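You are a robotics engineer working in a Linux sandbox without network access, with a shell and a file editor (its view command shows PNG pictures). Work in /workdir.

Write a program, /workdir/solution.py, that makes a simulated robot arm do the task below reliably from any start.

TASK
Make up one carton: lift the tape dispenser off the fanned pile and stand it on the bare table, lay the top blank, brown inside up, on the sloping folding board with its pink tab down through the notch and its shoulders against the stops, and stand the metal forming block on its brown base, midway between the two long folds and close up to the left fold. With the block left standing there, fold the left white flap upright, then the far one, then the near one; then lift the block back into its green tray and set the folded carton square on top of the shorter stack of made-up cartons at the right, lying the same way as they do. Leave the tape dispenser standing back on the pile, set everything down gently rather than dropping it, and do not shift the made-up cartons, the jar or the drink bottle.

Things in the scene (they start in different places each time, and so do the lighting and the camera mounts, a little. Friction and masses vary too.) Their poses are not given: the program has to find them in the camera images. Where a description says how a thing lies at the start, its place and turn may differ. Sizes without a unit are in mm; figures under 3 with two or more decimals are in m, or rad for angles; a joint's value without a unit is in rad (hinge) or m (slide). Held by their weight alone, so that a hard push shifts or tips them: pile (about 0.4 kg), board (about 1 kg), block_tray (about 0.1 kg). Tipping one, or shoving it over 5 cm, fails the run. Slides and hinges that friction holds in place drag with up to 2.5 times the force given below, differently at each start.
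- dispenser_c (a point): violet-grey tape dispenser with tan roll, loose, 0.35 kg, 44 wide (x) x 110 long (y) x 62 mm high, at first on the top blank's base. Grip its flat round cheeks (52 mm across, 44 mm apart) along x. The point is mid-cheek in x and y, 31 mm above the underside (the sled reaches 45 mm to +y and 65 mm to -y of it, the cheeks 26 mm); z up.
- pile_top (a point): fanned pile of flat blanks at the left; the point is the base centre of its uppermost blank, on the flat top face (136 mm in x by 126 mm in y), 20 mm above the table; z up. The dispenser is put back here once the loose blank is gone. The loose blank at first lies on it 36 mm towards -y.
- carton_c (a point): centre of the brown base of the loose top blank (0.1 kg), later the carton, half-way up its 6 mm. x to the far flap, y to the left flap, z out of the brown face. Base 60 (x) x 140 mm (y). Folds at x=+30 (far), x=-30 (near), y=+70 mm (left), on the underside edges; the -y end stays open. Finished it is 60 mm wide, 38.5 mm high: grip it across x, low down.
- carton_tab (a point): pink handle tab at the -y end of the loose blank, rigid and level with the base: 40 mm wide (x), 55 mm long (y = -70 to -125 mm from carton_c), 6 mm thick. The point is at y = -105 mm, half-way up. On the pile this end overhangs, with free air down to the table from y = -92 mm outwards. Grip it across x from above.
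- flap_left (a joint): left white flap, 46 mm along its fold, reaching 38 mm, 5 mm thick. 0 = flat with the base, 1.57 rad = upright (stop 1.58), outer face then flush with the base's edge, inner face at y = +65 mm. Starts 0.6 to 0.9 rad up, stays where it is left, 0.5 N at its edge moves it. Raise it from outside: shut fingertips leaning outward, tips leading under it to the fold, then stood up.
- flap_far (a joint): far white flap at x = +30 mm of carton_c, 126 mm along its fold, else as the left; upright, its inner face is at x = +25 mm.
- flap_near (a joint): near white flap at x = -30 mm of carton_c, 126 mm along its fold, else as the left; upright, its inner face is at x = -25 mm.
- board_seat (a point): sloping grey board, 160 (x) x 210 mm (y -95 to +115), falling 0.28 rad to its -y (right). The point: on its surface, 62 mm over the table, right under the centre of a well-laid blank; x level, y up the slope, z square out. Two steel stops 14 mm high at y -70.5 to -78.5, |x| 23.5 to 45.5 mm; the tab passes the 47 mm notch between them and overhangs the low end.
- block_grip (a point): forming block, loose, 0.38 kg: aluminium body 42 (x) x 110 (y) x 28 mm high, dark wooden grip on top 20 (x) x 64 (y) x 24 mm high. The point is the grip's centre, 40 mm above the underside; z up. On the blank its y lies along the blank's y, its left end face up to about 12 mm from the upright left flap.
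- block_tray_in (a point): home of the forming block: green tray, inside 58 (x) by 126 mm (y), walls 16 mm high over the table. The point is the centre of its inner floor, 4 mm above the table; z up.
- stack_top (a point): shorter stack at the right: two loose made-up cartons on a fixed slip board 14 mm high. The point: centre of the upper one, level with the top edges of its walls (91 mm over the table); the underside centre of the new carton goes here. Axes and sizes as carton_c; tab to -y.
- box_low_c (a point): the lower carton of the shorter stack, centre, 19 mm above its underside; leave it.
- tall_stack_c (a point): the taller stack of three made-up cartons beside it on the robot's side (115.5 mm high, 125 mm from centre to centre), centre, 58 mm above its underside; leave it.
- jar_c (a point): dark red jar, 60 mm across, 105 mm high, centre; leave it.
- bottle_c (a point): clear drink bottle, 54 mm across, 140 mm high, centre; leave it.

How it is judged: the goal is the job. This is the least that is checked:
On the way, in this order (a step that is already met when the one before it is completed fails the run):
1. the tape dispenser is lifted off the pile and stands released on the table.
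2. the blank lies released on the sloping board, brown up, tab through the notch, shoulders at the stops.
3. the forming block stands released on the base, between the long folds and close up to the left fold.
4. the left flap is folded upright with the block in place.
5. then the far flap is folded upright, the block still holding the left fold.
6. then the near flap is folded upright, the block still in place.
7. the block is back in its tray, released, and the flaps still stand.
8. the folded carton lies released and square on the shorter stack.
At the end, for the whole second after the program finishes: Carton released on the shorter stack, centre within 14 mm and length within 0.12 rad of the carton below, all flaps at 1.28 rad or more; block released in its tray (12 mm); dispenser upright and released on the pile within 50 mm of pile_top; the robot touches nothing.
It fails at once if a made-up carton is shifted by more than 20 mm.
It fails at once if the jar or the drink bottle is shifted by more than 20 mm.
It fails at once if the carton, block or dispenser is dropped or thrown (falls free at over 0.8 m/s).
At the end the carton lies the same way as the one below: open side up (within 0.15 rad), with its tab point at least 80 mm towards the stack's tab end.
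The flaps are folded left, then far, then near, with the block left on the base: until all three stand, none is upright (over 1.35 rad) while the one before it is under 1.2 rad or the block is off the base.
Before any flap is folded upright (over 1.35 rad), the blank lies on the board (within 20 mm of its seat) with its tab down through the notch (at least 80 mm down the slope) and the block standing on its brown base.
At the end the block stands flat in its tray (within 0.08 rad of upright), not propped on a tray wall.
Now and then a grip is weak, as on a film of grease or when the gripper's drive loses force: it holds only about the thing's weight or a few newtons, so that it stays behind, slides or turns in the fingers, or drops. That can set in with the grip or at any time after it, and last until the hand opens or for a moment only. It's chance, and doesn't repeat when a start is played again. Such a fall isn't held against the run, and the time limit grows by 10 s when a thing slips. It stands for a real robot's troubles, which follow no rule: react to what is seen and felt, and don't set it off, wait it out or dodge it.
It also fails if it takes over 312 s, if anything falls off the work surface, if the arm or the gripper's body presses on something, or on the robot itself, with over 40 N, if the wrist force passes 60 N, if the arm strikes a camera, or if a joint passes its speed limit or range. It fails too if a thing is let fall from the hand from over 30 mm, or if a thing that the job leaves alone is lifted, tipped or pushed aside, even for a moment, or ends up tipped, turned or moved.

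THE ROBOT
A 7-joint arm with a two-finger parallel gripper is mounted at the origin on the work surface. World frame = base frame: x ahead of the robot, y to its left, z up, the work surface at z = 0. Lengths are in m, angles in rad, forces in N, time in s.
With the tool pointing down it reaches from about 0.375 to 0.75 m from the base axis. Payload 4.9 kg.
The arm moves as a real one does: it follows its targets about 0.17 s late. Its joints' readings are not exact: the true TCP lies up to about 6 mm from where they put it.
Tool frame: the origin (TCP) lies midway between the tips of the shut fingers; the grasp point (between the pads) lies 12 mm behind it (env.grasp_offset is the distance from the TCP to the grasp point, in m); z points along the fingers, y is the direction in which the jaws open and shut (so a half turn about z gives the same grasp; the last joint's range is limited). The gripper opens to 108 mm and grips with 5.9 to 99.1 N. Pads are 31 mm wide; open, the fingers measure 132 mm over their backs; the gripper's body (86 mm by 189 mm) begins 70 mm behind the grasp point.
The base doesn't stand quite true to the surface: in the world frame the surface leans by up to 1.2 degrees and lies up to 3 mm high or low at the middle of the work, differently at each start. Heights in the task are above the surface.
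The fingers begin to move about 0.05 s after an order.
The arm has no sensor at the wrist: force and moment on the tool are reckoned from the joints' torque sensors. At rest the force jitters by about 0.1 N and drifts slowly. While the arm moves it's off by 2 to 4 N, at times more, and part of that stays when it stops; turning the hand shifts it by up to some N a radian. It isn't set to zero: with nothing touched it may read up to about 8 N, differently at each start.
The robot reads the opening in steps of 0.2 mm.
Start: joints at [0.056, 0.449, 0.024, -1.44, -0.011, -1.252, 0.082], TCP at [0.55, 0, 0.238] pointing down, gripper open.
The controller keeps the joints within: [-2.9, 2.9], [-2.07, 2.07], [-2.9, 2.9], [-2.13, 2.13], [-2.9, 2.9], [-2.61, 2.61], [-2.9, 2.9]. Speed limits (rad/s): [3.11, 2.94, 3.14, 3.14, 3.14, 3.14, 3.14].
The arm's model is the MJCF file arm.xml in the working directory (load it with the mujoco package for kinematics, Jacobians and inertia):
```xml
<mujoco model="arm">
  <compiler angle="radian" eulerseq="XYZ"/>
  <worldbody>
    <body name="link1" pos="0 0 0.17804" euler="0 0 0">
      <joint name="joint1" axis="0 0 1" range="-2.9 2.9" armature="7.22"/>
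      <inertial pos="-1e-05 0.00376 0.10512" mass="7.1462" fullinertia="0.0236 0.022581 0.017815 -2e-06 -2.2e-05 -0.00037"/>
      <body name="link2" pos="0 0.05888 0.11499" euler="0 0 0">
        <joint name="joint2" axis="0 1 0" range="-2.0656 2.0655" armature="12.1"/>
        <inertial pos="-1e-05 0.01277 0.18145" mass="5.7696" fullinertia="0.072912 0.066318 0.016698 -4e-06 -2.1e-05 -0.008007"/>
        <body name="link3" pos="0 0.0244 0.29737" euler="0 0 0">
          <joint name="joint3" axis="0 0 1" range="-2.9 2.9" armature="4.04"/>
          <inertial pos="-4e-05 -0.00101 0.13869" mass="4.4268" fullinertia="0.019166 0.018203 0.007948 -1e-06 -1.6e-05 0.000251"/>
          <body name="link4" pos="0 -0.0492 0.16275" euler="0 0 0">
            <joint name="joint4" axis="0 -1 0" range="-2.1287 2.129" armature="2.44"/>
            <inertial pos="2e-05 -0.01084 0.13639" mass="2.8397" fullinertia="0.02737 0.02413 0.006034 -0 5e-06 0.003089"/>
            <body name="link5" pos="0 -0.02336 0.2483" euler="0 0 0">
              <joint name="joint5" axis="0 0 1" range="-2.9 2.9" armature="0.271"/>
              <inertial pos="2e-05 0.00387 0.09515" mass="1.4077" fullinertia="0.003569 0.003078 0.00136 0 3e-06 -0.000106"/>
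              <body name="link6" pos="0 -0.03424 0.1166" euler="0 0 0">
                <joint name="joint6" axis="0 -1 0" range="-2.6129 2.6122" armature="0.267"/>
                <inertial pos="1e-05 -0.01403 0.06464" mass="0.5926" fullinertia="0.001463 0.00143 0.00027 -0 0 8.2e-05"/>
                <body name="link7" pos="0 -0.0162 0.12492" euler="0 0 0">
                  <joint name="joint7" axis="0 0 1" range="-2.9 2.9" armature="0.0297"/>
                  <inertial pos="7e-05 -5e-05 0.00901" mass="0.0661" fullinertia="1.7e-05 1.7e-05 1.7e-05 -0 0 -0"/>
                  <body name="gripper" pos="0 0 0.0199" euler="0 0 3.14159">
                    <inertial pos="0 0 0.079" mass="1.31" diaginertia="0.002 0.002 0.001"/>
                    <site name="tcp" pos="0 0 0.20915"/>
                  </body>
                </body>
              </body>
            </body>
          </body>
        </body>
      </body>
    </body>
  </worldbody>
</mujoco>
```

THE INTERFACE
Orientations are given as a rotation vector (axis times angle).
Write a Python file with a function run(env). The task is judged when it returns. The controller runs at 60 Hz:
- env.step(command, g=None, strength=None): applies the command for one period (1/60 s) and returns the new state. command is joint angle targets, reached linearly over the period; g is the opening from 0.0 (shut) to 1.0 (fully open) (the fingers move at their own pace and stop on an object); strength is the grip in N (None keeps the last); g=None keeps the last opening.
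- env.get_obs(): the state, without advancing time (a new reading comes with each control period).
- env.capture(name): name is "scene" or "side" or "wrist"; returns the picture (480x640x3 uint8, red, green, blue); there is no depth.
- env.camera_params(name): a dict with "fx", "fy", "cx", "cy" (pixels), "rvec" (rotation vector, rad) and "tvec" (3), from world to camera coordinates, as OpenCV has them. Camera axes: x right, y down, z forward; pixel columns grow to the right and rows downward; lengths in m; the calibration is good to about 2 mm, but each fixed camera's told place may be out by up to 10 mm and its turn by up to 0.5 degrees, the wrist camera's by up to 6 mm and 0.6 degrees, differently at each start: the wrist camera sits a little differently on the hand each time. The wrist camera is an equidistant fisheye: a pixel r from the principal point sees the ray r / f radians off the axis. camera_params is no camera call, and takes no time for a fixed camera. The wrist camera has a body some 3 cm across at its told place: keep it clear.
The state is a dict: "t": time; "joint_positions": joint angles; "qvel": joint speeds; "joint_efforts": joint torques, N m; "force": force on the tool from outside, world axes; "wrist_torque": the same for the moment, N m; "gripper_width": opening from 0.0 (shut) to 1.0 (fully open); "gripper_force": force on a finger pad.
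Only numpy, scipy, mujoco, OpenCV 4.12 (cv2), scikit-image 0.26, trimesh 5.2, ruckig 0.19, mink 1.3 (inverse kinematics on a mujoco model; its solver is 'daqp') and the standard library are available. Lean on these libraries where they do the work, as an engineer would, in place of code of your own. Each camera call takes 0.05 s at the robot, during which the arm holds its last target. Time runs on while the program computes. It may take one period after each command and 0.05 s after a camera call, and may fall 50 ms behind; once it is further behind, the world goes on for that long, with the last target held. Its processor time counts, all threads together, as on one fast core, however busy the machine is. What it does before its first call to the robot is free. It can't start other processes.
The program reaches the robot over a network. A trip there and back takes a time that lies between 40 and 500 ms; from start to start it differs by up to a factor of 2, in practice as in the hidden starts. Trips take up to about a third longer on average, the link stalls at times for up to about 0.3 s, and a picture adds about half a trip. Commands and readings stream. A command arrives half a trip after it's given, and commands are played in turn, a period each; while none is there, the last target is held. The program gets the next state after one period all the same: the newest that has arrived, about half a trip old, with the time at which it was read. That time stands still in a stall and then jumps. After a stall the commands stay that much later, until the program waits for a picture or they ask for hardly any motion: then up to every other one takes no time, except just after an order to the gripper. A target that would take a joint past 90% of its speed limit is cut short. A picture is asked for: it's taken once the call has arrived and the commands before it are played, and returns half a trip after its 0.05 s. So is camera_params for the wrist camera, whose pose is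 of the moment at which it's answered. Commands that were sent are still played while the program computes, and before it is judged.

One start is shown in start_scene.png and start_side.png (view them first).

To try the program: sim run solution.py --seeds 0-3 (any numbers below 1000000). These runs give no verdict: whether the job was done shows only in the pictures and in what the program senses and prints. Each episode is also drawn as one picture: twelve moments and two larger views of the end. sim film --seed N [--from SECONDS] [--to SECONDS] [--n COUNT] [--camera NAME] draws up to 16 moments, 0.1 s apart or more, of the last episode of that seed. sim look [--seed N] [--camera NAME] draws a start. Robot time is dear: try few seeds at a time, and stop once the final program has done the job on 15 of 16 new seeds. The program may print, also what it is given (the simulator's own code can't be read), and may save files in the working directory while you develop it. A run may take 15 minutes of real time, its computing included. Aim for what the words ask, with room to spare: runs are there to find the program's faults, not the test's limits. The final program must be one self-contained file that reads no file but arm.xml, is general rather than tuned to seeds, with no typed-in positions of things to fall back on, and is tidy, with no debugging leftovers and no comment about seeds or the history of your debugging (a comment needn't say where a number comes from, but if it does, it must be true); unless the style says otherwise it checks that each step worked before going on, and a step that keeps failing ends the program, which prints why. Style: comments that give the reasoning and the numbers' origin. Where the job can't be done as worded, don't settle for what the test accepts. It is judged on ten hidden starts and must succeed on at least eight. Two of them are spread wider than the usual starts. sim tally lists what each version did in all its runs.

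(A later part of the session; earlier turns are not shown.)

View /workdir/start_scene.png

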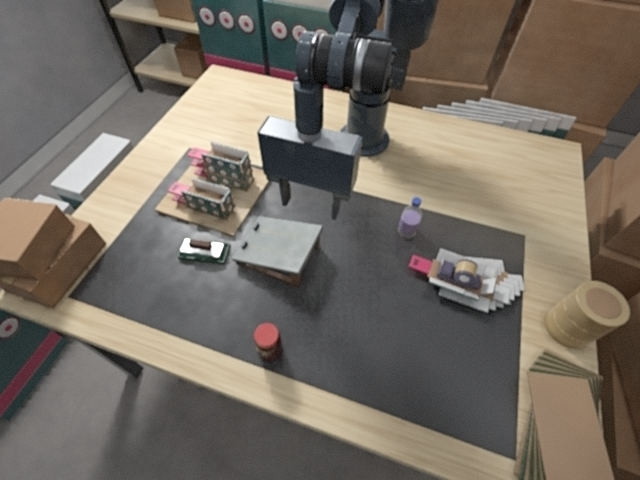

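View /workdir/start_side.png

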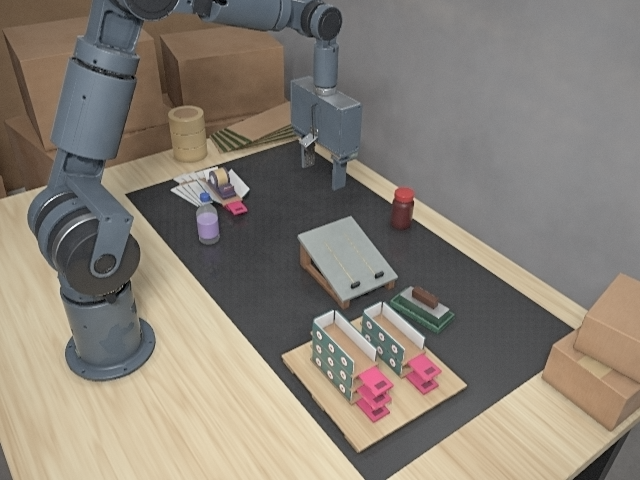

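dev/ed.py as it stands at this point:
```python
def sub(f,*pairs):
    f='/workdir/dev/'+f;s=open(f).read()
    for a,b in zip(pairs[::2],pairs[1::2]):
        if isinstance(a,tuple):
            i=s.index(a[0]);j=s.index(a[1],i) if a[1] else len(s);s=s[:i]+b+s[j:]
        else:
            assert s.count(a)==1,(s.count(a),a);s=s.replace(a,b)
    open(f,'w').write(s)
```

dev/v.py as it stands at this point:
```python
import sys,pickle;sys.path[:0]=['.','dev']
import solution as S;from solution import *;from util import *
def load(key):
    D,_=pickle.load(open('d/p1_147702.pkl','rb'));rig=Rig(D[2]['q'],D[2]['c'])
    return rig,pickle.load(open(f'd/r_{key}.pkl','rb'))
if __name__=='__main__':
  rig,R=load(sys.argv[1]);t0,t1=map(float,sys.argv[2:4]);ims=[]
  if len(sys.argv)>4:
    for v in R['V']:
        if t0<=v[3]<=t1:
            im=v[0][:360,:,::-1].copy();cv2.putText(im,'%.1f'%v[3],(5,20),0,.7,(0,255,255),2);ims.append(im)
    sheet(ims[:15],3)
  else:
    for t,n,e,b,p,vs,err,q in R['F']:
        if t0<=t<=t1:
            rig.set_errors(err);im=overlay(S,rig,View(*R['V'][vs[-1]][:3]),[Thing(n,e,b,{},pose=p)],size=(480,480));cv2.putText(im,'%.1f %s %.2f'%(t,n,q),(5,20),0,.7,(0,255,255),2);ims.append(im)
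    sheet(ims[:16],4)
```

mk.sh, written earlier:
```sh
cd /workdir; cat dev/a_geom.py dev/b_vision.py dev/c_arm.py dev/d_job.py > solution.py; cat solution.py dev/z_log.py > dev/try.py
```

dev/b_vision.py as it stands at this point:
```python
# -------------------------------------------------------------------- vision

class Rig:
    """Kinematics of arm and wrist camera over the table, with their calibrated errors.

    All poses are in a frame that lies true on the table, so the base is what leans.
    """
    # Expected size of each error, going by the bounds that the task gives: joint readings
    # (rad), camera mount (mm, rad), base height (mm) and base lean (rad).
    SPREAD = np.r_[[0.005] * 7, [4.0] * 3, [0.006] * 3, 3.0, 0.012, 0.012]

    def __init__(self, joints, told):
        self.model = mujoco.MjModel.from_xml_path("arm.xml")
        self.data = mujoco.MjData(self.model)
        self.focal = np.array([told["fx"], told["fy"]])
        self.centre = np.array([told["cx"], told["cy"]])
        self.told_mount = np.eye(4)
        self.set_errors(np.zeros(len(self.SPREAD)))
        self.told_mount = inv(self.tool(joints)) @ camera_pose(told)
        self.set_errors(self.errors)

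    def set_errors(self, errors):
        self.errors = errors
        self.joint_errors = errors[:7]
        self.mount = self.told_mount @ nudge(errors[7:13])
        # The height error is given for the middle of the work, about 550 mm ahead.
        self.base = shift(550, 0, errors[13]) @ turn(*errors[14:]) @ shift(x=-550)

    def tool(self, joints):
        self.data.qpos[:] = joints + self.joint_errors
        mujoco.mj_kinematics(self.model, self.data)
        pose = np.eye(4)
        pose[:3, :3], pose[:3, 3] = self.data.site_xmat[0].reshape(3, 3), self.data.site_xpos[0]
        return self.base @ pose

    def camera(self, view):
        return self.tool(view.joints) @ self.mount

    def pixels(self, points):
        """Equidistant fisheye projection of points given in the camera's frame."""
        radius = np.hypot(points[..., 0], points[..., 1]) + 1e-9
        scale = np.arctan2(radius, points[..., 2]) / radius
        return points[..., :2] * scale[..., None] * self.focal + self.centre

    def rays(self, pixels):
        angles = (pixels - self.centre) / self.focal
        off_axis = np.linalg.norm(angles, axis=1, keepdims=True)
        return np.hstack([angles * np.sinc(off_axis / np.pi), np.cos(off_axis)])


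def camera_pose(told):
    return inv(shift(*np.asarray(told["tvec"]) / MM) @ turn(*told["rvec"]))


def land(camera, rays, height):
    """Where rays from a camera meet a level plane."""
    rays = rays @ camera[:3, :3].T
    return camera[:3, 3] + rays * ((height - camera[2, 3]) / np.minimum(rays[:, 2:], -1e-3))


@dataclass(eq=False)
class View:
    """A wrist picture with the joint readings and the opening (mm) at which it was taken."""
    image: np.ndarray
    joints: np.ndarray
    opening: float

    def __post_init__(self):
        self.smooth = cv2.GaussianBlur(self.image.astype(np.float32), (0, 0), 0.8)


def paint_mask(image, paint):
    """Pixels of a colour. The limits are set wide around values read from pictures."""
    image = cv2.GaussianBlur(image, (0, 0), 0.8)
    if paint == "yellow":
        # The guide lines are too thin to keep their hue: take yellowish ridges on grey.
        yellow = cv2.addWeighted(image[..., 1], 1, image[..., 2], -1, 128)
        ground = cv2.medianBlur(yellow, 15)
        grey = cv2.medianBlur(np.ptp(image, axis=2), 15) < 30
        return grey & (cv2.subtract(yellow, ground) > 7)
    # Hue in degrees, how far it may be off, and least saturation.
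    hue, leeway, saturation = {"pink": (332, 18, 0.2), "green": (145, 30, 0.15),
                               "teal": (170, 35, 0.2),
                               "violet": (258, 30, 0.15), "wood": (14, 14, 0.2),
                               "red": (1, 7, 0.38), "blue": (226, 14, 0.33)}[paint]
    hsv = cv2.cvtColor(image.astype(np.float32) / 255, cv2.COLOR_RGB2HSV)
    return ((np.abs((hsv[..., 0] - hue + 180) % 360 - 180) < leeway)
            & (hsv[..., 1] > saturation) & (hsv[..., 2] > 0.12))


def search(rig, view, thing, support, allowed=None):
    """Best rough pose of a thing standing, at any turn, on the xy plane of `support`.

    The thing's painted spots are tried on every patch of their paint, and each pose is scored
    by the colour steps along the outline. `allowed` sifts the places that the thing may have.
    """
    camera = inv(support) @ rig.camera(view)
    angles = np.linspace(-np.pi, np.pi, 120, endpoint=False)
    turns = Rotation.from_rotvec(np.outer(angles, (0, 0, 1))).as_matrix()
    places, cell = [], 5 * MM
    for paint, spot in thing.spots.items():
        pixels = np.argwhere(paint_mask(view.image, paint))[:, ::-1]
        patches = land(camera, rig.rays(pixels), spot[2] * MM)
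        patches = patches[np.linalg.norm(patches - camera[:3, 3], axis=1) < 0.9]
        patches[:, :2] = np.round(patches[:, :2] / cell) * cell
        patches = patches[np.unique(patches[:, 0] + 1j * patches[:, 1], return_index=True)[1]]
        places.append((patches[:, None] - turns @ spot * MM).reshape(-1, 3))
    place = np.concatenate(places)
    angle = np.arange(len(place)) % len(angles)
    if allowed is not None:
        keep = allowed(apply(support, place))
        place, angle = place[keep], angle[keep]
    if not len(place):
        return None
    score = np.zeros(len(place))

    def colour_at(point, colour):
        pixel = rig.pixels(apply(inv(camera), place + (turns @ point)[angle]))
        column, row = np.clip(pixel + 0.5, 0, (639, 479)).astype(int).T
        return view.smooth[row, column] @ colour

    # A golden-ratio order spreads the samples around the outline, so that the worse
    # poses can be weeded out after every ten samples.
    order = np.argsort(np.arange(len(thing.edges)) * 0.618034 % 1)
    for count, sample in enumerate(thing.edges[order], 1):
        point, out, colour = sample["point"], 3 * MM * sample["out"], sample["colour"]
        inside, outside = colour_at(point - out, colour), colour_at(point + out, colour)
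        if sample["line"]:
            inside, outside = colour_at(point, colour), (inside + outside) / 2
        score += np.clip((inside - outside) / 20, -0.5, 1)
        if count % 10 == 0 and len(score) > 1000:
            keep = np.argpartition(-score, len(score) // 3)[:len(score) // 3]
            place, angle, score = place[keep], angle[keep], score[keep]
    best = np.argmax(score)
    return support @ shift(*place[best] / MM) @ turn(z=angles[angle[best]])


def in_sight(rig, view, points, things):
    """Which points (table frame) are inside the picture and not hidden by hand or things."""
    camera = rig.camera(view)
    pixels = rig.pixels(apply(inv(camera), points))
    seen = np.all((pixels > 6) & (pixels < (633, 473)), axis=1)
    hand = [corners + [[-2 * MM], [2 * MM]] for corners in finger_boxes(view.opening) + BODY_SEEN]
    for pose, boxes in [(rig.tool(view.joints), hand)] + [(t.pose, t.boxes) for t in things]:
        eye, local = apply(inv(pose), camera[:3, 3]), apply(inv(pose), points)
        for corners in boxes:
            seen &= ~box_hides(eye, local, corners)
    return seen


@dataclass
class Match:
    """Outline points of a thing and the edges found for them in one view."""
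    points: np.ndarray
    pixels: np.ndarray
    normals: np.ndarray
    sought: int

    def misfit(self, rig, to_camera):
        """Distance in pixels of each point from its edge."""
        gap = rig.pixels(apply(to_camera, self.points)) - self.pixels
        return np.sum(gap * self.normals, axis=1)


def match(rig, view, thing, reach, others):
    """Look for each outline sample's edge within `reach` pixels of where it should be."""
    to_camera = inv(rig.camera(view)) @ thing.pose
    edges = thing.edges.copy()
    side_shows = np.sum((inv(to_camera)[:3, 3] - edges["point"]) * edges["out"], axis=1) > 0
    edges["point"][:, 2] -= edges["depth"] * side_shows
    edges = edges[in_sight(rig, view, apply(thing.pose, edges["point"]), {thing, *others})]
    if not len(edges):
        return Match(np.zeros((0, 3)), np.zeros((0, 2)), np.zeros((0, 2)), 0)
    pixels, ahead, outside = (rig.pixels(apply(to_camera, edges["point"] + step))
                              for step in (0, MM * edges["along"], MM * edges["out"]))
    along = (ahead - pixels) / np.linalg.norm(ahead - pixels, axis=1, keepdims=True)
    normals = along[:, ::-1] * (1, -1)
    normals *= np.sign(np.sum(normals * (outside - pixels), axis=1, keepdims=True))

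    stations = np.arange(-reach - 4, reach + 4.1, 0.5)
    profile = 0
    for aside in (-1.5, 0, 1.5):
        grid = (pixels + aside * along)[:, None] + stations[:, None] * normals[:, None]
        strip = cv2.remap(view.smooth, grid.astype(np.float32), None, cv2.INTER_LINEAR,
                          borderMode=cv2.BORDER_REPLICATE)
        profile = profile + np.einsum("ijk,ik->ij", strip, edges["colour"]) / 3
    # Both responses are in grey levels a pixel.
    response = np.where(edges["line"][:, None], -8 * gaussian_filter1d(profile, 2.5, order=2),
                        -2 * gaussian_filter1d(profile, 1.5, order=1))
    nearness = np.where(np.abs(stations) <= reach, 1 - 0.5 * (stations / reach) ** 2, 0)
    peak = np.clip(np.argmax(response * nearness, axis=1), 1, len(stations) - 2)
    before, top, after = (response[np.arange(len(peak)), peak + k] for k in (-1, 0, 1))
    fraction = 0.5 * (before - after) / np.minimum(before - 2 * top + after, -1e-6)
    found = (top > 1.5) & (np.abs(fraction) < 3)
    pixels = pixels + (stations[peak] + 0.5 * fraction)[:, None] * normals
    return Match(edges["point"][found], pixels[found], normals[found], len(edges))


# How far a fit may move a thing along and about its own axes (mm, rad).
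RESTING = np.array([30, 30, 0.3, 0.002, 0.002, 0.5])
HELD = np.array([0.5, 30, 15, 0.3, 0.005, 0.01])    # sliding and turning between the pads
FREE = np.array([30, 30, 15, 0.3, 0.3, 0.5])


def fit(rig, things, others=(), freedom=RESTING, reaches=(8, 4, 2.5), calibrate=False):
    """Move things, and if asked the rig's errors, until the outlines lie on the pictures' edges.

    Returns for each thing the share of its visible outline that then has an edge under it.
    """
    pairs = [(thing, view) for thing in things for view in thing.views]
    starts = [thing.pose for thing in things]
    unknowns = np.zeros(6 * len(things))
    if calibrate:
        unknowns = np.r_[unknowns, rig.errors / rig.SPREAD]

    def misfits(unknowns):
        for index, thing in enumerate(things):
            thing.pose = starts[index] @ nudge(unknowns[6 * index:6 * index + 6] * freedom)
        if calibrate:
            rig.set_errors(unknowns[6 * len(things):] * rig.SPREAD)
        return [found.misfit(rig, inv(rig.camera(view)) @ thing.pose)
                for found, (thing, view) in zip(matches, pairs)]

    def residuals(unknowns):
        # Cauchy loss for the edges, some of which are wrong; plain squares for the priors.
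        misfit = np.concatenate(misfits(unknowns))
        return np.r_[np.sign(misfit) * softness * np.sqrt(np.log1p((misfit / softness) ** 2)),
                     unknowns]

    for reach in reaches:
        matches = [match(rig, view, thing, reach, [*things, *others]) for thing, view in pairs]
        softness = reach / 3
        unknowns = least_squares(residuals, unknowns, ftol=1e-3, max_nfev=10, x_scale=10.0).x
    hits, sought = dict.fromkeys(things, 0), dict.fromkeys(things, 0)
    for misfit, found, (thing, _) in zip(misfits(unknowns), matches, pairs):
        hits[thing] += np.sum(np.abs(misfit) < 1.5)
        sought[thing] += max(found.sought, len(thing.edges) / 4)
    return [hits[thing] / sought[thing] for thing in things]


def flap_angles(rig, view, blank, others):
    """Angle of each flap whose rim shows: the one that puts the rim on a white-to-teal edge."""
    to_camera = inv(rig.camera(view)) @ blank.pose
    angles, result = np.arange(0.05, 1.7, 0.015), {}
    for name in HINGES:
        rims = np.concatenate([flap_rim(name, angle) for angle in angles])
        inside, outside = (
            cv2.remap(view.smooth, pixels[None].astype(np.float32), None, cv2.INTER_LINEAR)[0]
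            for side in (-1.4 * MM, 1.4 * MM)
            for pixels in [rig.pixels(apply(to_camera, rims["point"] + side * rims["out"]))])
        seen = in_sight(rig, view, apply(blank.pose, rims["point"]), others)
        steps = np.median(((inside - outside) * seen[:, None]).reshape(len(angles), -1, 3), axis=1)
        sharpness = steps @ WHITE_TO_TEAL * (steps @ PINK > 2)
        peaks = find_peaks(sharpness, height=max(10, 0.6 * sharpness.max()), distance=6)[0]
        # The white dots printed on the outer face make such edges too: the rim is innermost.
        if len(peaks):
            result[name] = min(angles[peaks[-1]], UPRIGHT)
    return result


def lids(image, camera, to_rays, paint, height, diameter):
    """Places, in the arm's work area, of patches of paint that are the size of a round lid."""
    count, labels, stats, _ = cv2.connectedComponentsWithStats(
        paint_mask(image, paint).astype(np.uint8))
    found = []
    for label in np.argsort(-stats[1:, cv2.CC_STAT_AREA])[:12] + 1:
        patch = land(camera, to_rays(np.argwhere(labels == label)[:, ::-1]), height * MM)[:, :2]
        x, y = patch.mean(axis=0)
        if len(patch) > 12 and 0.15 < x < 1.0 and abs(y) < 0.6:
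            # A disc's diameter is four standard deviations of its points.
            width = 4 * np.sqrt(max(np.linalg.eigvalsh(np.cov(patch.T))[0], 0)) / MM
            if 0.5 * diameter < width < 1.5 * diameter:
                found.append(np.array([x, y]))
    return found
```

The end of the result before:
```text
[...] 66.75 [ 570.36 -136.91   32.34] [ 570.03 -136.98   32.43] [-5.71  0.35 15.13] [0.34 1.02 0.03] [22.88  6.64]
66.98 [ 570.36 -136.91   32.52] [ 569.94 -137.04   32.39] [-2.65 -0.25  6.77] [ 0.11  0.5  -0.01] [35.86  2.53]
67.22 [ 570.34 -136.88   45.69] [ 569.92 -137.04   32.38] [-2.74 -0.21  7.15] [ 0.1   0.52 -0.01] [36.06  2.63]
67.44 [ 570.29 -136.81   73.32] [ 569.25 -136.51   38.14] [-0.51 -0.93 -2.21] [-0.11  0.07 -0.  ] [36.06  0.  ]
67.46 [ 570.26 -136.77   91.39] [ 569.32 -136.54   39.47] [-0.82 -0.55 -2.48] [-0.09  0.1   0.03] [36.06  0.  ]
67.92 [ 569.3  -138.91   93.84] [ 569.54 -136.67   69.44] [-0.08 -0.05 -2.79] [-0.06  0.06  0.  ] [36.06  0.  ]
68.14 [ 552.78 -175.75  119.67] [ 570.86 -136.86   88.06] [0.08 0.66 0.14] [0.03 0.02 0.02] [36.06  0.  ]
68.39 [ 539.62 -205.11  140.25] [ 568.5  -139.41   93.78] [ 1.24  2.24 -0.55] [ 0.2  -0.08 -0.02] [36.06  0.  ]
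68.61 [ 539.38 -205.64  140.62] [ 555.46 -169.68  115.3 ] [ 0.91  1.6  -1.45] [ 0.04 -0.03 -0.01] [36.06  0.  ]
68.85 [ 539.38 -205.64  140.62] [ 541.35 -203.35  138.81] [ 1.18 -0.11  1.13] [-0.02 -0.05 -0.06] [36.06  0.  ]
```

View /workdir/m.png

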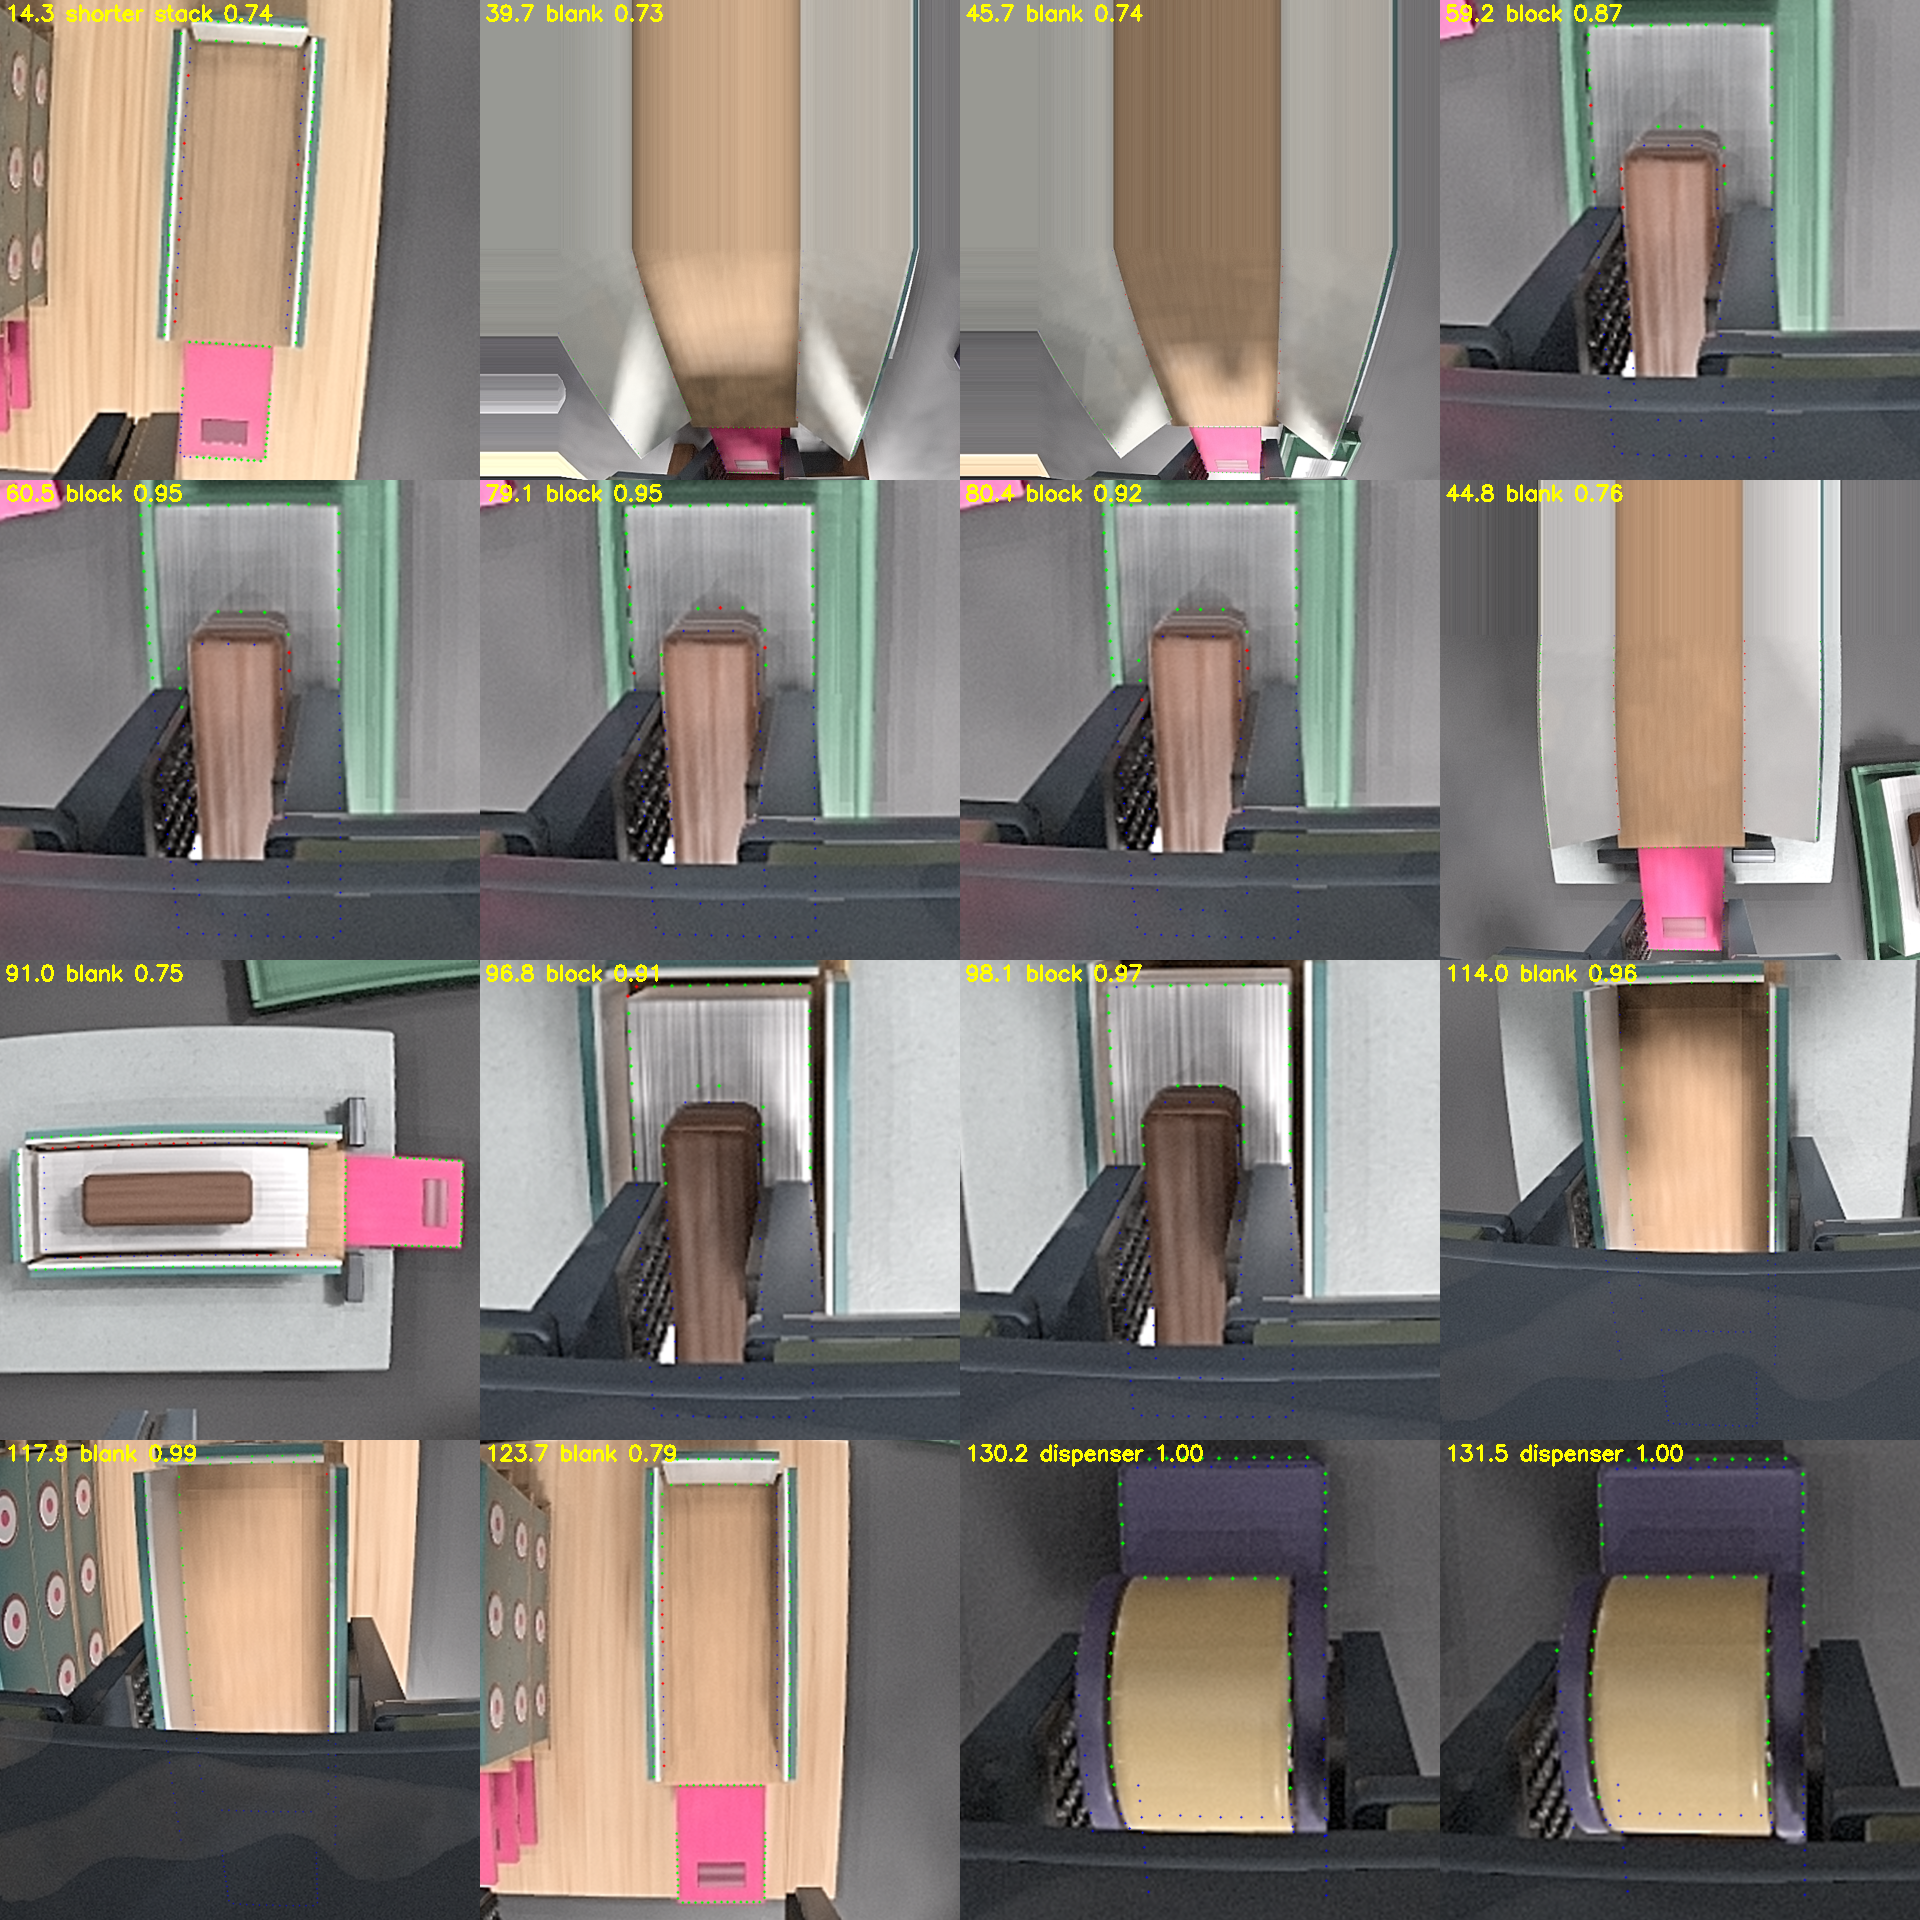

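```bash
cd /workdir/dev; python - <<'E'
from ed import sub
sub('b_vision.py',('@dataclass\nclass Match','# How far a fit'),'''@dataclass
class Match:
    """The visible outline points of a thing, and the edges found for them in one view."""
    points: np.ndarray
    pixels: np.ndarray
    normals: np.ndarray
    found: np.ndarray

    def misfit(self, rig, to_camera):
        """Distance in pixels from each point that has an edge to that edge."""
        gap = rig.pixels(apply(to_camera, self.points)) - self.pixels
        return np.sum(gap * self.normals, axis=1)[self.found]


def match(rig, view, thing, reach, others=(), any_colour=False):
    """Look for each outline sample's edge within `reach` pixels of where it should be."""
    to_camera = inv(rig.camera(view)) @ thing.pose
    edges = thing.edges.copy()
    side_shows = np.sum((inv(to_camera)[:3, 3] - edges["point"]) * edges["out"], axis=1) > 0
    edges["point"][:, 2] -= edges["depth"] * side_shows
    edges = edges[in_sight(rig, view, apply(thing.pose, edges["point"]), {thing, *others})]
    if not len(edges):
        return Match(np.zeros((0, 3)), np.zeros((0, 2)), np.zeros((0, 2)), np.zeros(0, bool))
    pixels, ahead, outside = (rig.pixels(apply(to_camera, edges["point"] + step))
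                              for step in (0, MM * edges["along"], MM * edges["out"]))
    along = (ahead - pixels) / np.linalg.norm(ahead - pixels, axis=1, keepdims=True)
    normals = along[:, ::-1] * (1, -1)
    normals *= np.sign(np.sum(normals * (outside - pixels), axis=1, keepdims=True))

    stations = np.arange(-reach - 4, reach + 4.1, 0.5)
    strips = 0
    for aside in (-1.5, 0, 1.5):
        grid = (pixels + aside * along)[:, None] + stations[:, None] * normals[:, None]
        strips = strips + cv2.remap(view.smooth, grid.astype(np.float32), None, cv2.INTER_LINEAR,
                                    borderMode=cv2.BORDER_REPLICATE) / 3
    # The responses are in grey levels a pixel.
    if any_colour:
        response = 2 * np.linalg.norm(gaussian_filter1d(strips, 1.5, axis=1, order=1), axis=2)
    else:
        profile = np.einsum("ijk,ik->ij", strips, edges["colour"])
        response = np.where(edges["line"][:, None], -8 * gaussian_filter1d(profile, 2.5, order=2),
                            -2 * gaussian_filter1d(profile, 1.5, order=1))
    nearness = np.where(np.abs(stations) <= reach, 1 - 0.5 * (stations / reach) ** 2, 0)
    peak = np.clip(np.argmax(response * nearness, axis=1), 1, len(stations) - 2)
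    before, top, after = (response[np.arange(len(peak)), peak + k] for k in (-1, 0, 1))
    fraction = 0.5 * (before - after) / np.minimum(before - 2 * top + after, -1e-6)
    pixels = pixels + (stations[peak] + 0.5 * fraction)[:, None] * normals
    return Match(edges["point"], pixels, normals, (top > 1.5) & (np.abs(fraction) < 3))


def stillness(before, after):
    """Share of the edges in one picture that are at the same pixels in another."""
    same = np.linalg.norm(before.pixels - after.pixels, axis=1) < 0.8
    return np.sum(same & before.found & after.found) / max(np.sum(before.found), 1)


''','found.sought','len(found.points)')
E
cd ..; sh dev/mk.sh; cat > dev/t6.py <<'E'
import sys;sys.path[:0]=['.','dev']
from v import *
np.set_printoptions(precision=2,suppress=True,linewidth=190,legacy='1.25')
for k in sys.argv[1:]:
    rig,R=load(k)
    for n,name,a,b in R['EV']:
        if n!='deliver':continue
        t,n,e,bx,p,vs,err,q=[f for f in R['F'] if f[0]<=a][-1];rig.set_errors(err)
        v=View(*R['V'][vs[-1]][:3]);p=[f for f in R['F'] if f[0]<t-1 and f[1]==n and f[7]>.7]
        p=p[-2 if len(p[-1][5])==2 else -1][4]
        th=Thing(n,e,bx,{},pose=p,views=[v]);q=fit(rig,[th],freedom=np.array([1,2,.5,.005,.005,.01]),reaches=(4,2.5));m0=match(rig,v,th,2.5,any_colour=True)
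        print(k,n,round(t,1),np.array(q),offset(p,th.pose)[:3],[(round(w[3],1),round(stillness(m0,match(rig,View(w[0],v.joints,v.opening),th,2.5,any_colour=True)),2)) for w in R['V'] if t<w[3]<=b+.01])
        if n=='blank' and t<60:
            m=match(rig,v,th,4);r=m.misfit(rig,inv(rig.camera(v))@th.pose);x=(m.points[m.found][:,0]*1e3).round(1)
            print('   ',[(u,round(np.median(r[x==u]),2)) for u in np.unique(x) if (x==u).sum()>4])
E
python dev/t6.py 176361 147702 191175; python - <<'E'
import mujoco,numpy as np
m=mujoco.MjModel.from_xml_path('/workdir/arm.xml');d=mujoco.MjData(m)
for q3 in(-1,-.75,-.5,-.25,0,.25,.5,.75,1):
    d.qpos[:]=[0,.4,q3,-2.09,-.3*q3,-.7,0];mujoco.mj_kinematics(m,d)
    w=d.site_xpos[0]-.354*d.site_xmat[0].reshape(3,3)[:,2];print(q3,np.linalg.norm(w-[0,0,.293]))
E
```

```text
176361 dispenser 24.7 [0.87] [-0.21 -1.29 -0.52] [(25.9, 0.96), (29.2, 0.65)]
176361 blank 38.6 [0.86] [-0.19  0.54  0.99] [(39.9, 0.86), (44.8, 0.9)]
    [(-54.3, -0.27), (-28.9, 1.16), (29.8, 2.38), (59.1, -0.07)]
176361 block 57.4 [0.97] [ 0.5   0.61 -0.29] [(58.8, 0.97), (62.1, 0.72)]
176361 block 96.8 [0.97] [-0.22 -0.98 -0.33] [(98.1, 1.0), (101.4, 0.58)]
176361 blank 112.8 [0.9] [-0.42 -1.16 -0.72] [(114.0, 0.99), (117.9, 0.91)]
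176361 dispenser 130.2 [0.89] [-0.28 -1.19 -0.59] [(131.5, 0.39)]
176361 dispenser 147.0 [0.96] [-0.44 -1.2  -0.53] [(148.2, 0.79), (151.3, 0.71)]
147702 dispenser 24.5 [0.91] [-0.7  -1.23 -0.47] [(25.6, 0.66), (28.8, 0.64)]
147702 blank 38.8 [0.83] [-0.44  0.96  1.34] [(40.0, 0.66), (44.6, 0.53)]
    [(-57.2, -0.51), (-29.4, 2.77), (28.8, 0.04), (53.8, 0.02)]
191175 dispenser 24.9 [0.98] [ 0.28 -0.34 -0.56] [(26.2, 0.91), (29.4, 0.68)]
191175 blank 39.7 [0.69] [0.91 0.64 0.22] [(41.0, 0.46), (45.7, 0.45)]
    [(-54.3, 1.87), (-28.9, 0.31), (28.9, 3.61), (54.7, 0.02)]
191175 block 59.2 [0.9] [-0.06 -0.39 -0.12] [(60.5, 0.77)]
191175 block 79.1 [0.87] [-0.04  0.26 -0.21] [(80.4, 0.77)]
191175 block 94.6 [0.95] [ 0.    0.41 -0.08] [(95.9, 0.85)]
191175 block 110.1 [0.82] [ 0.49 -0.26 -0.14] [(111.4, 0.78)]
-1 0.36587358928286634
-0.75 0.37547963382923716
-0.5 0.389009503656922
-0.25 0.4055640416721521
0 0.42407458909711415
0.25 0.44342940552733673
0.5 0.4625645857052007
0.75 0.48051978235780113
1 0.49646838152638684
```

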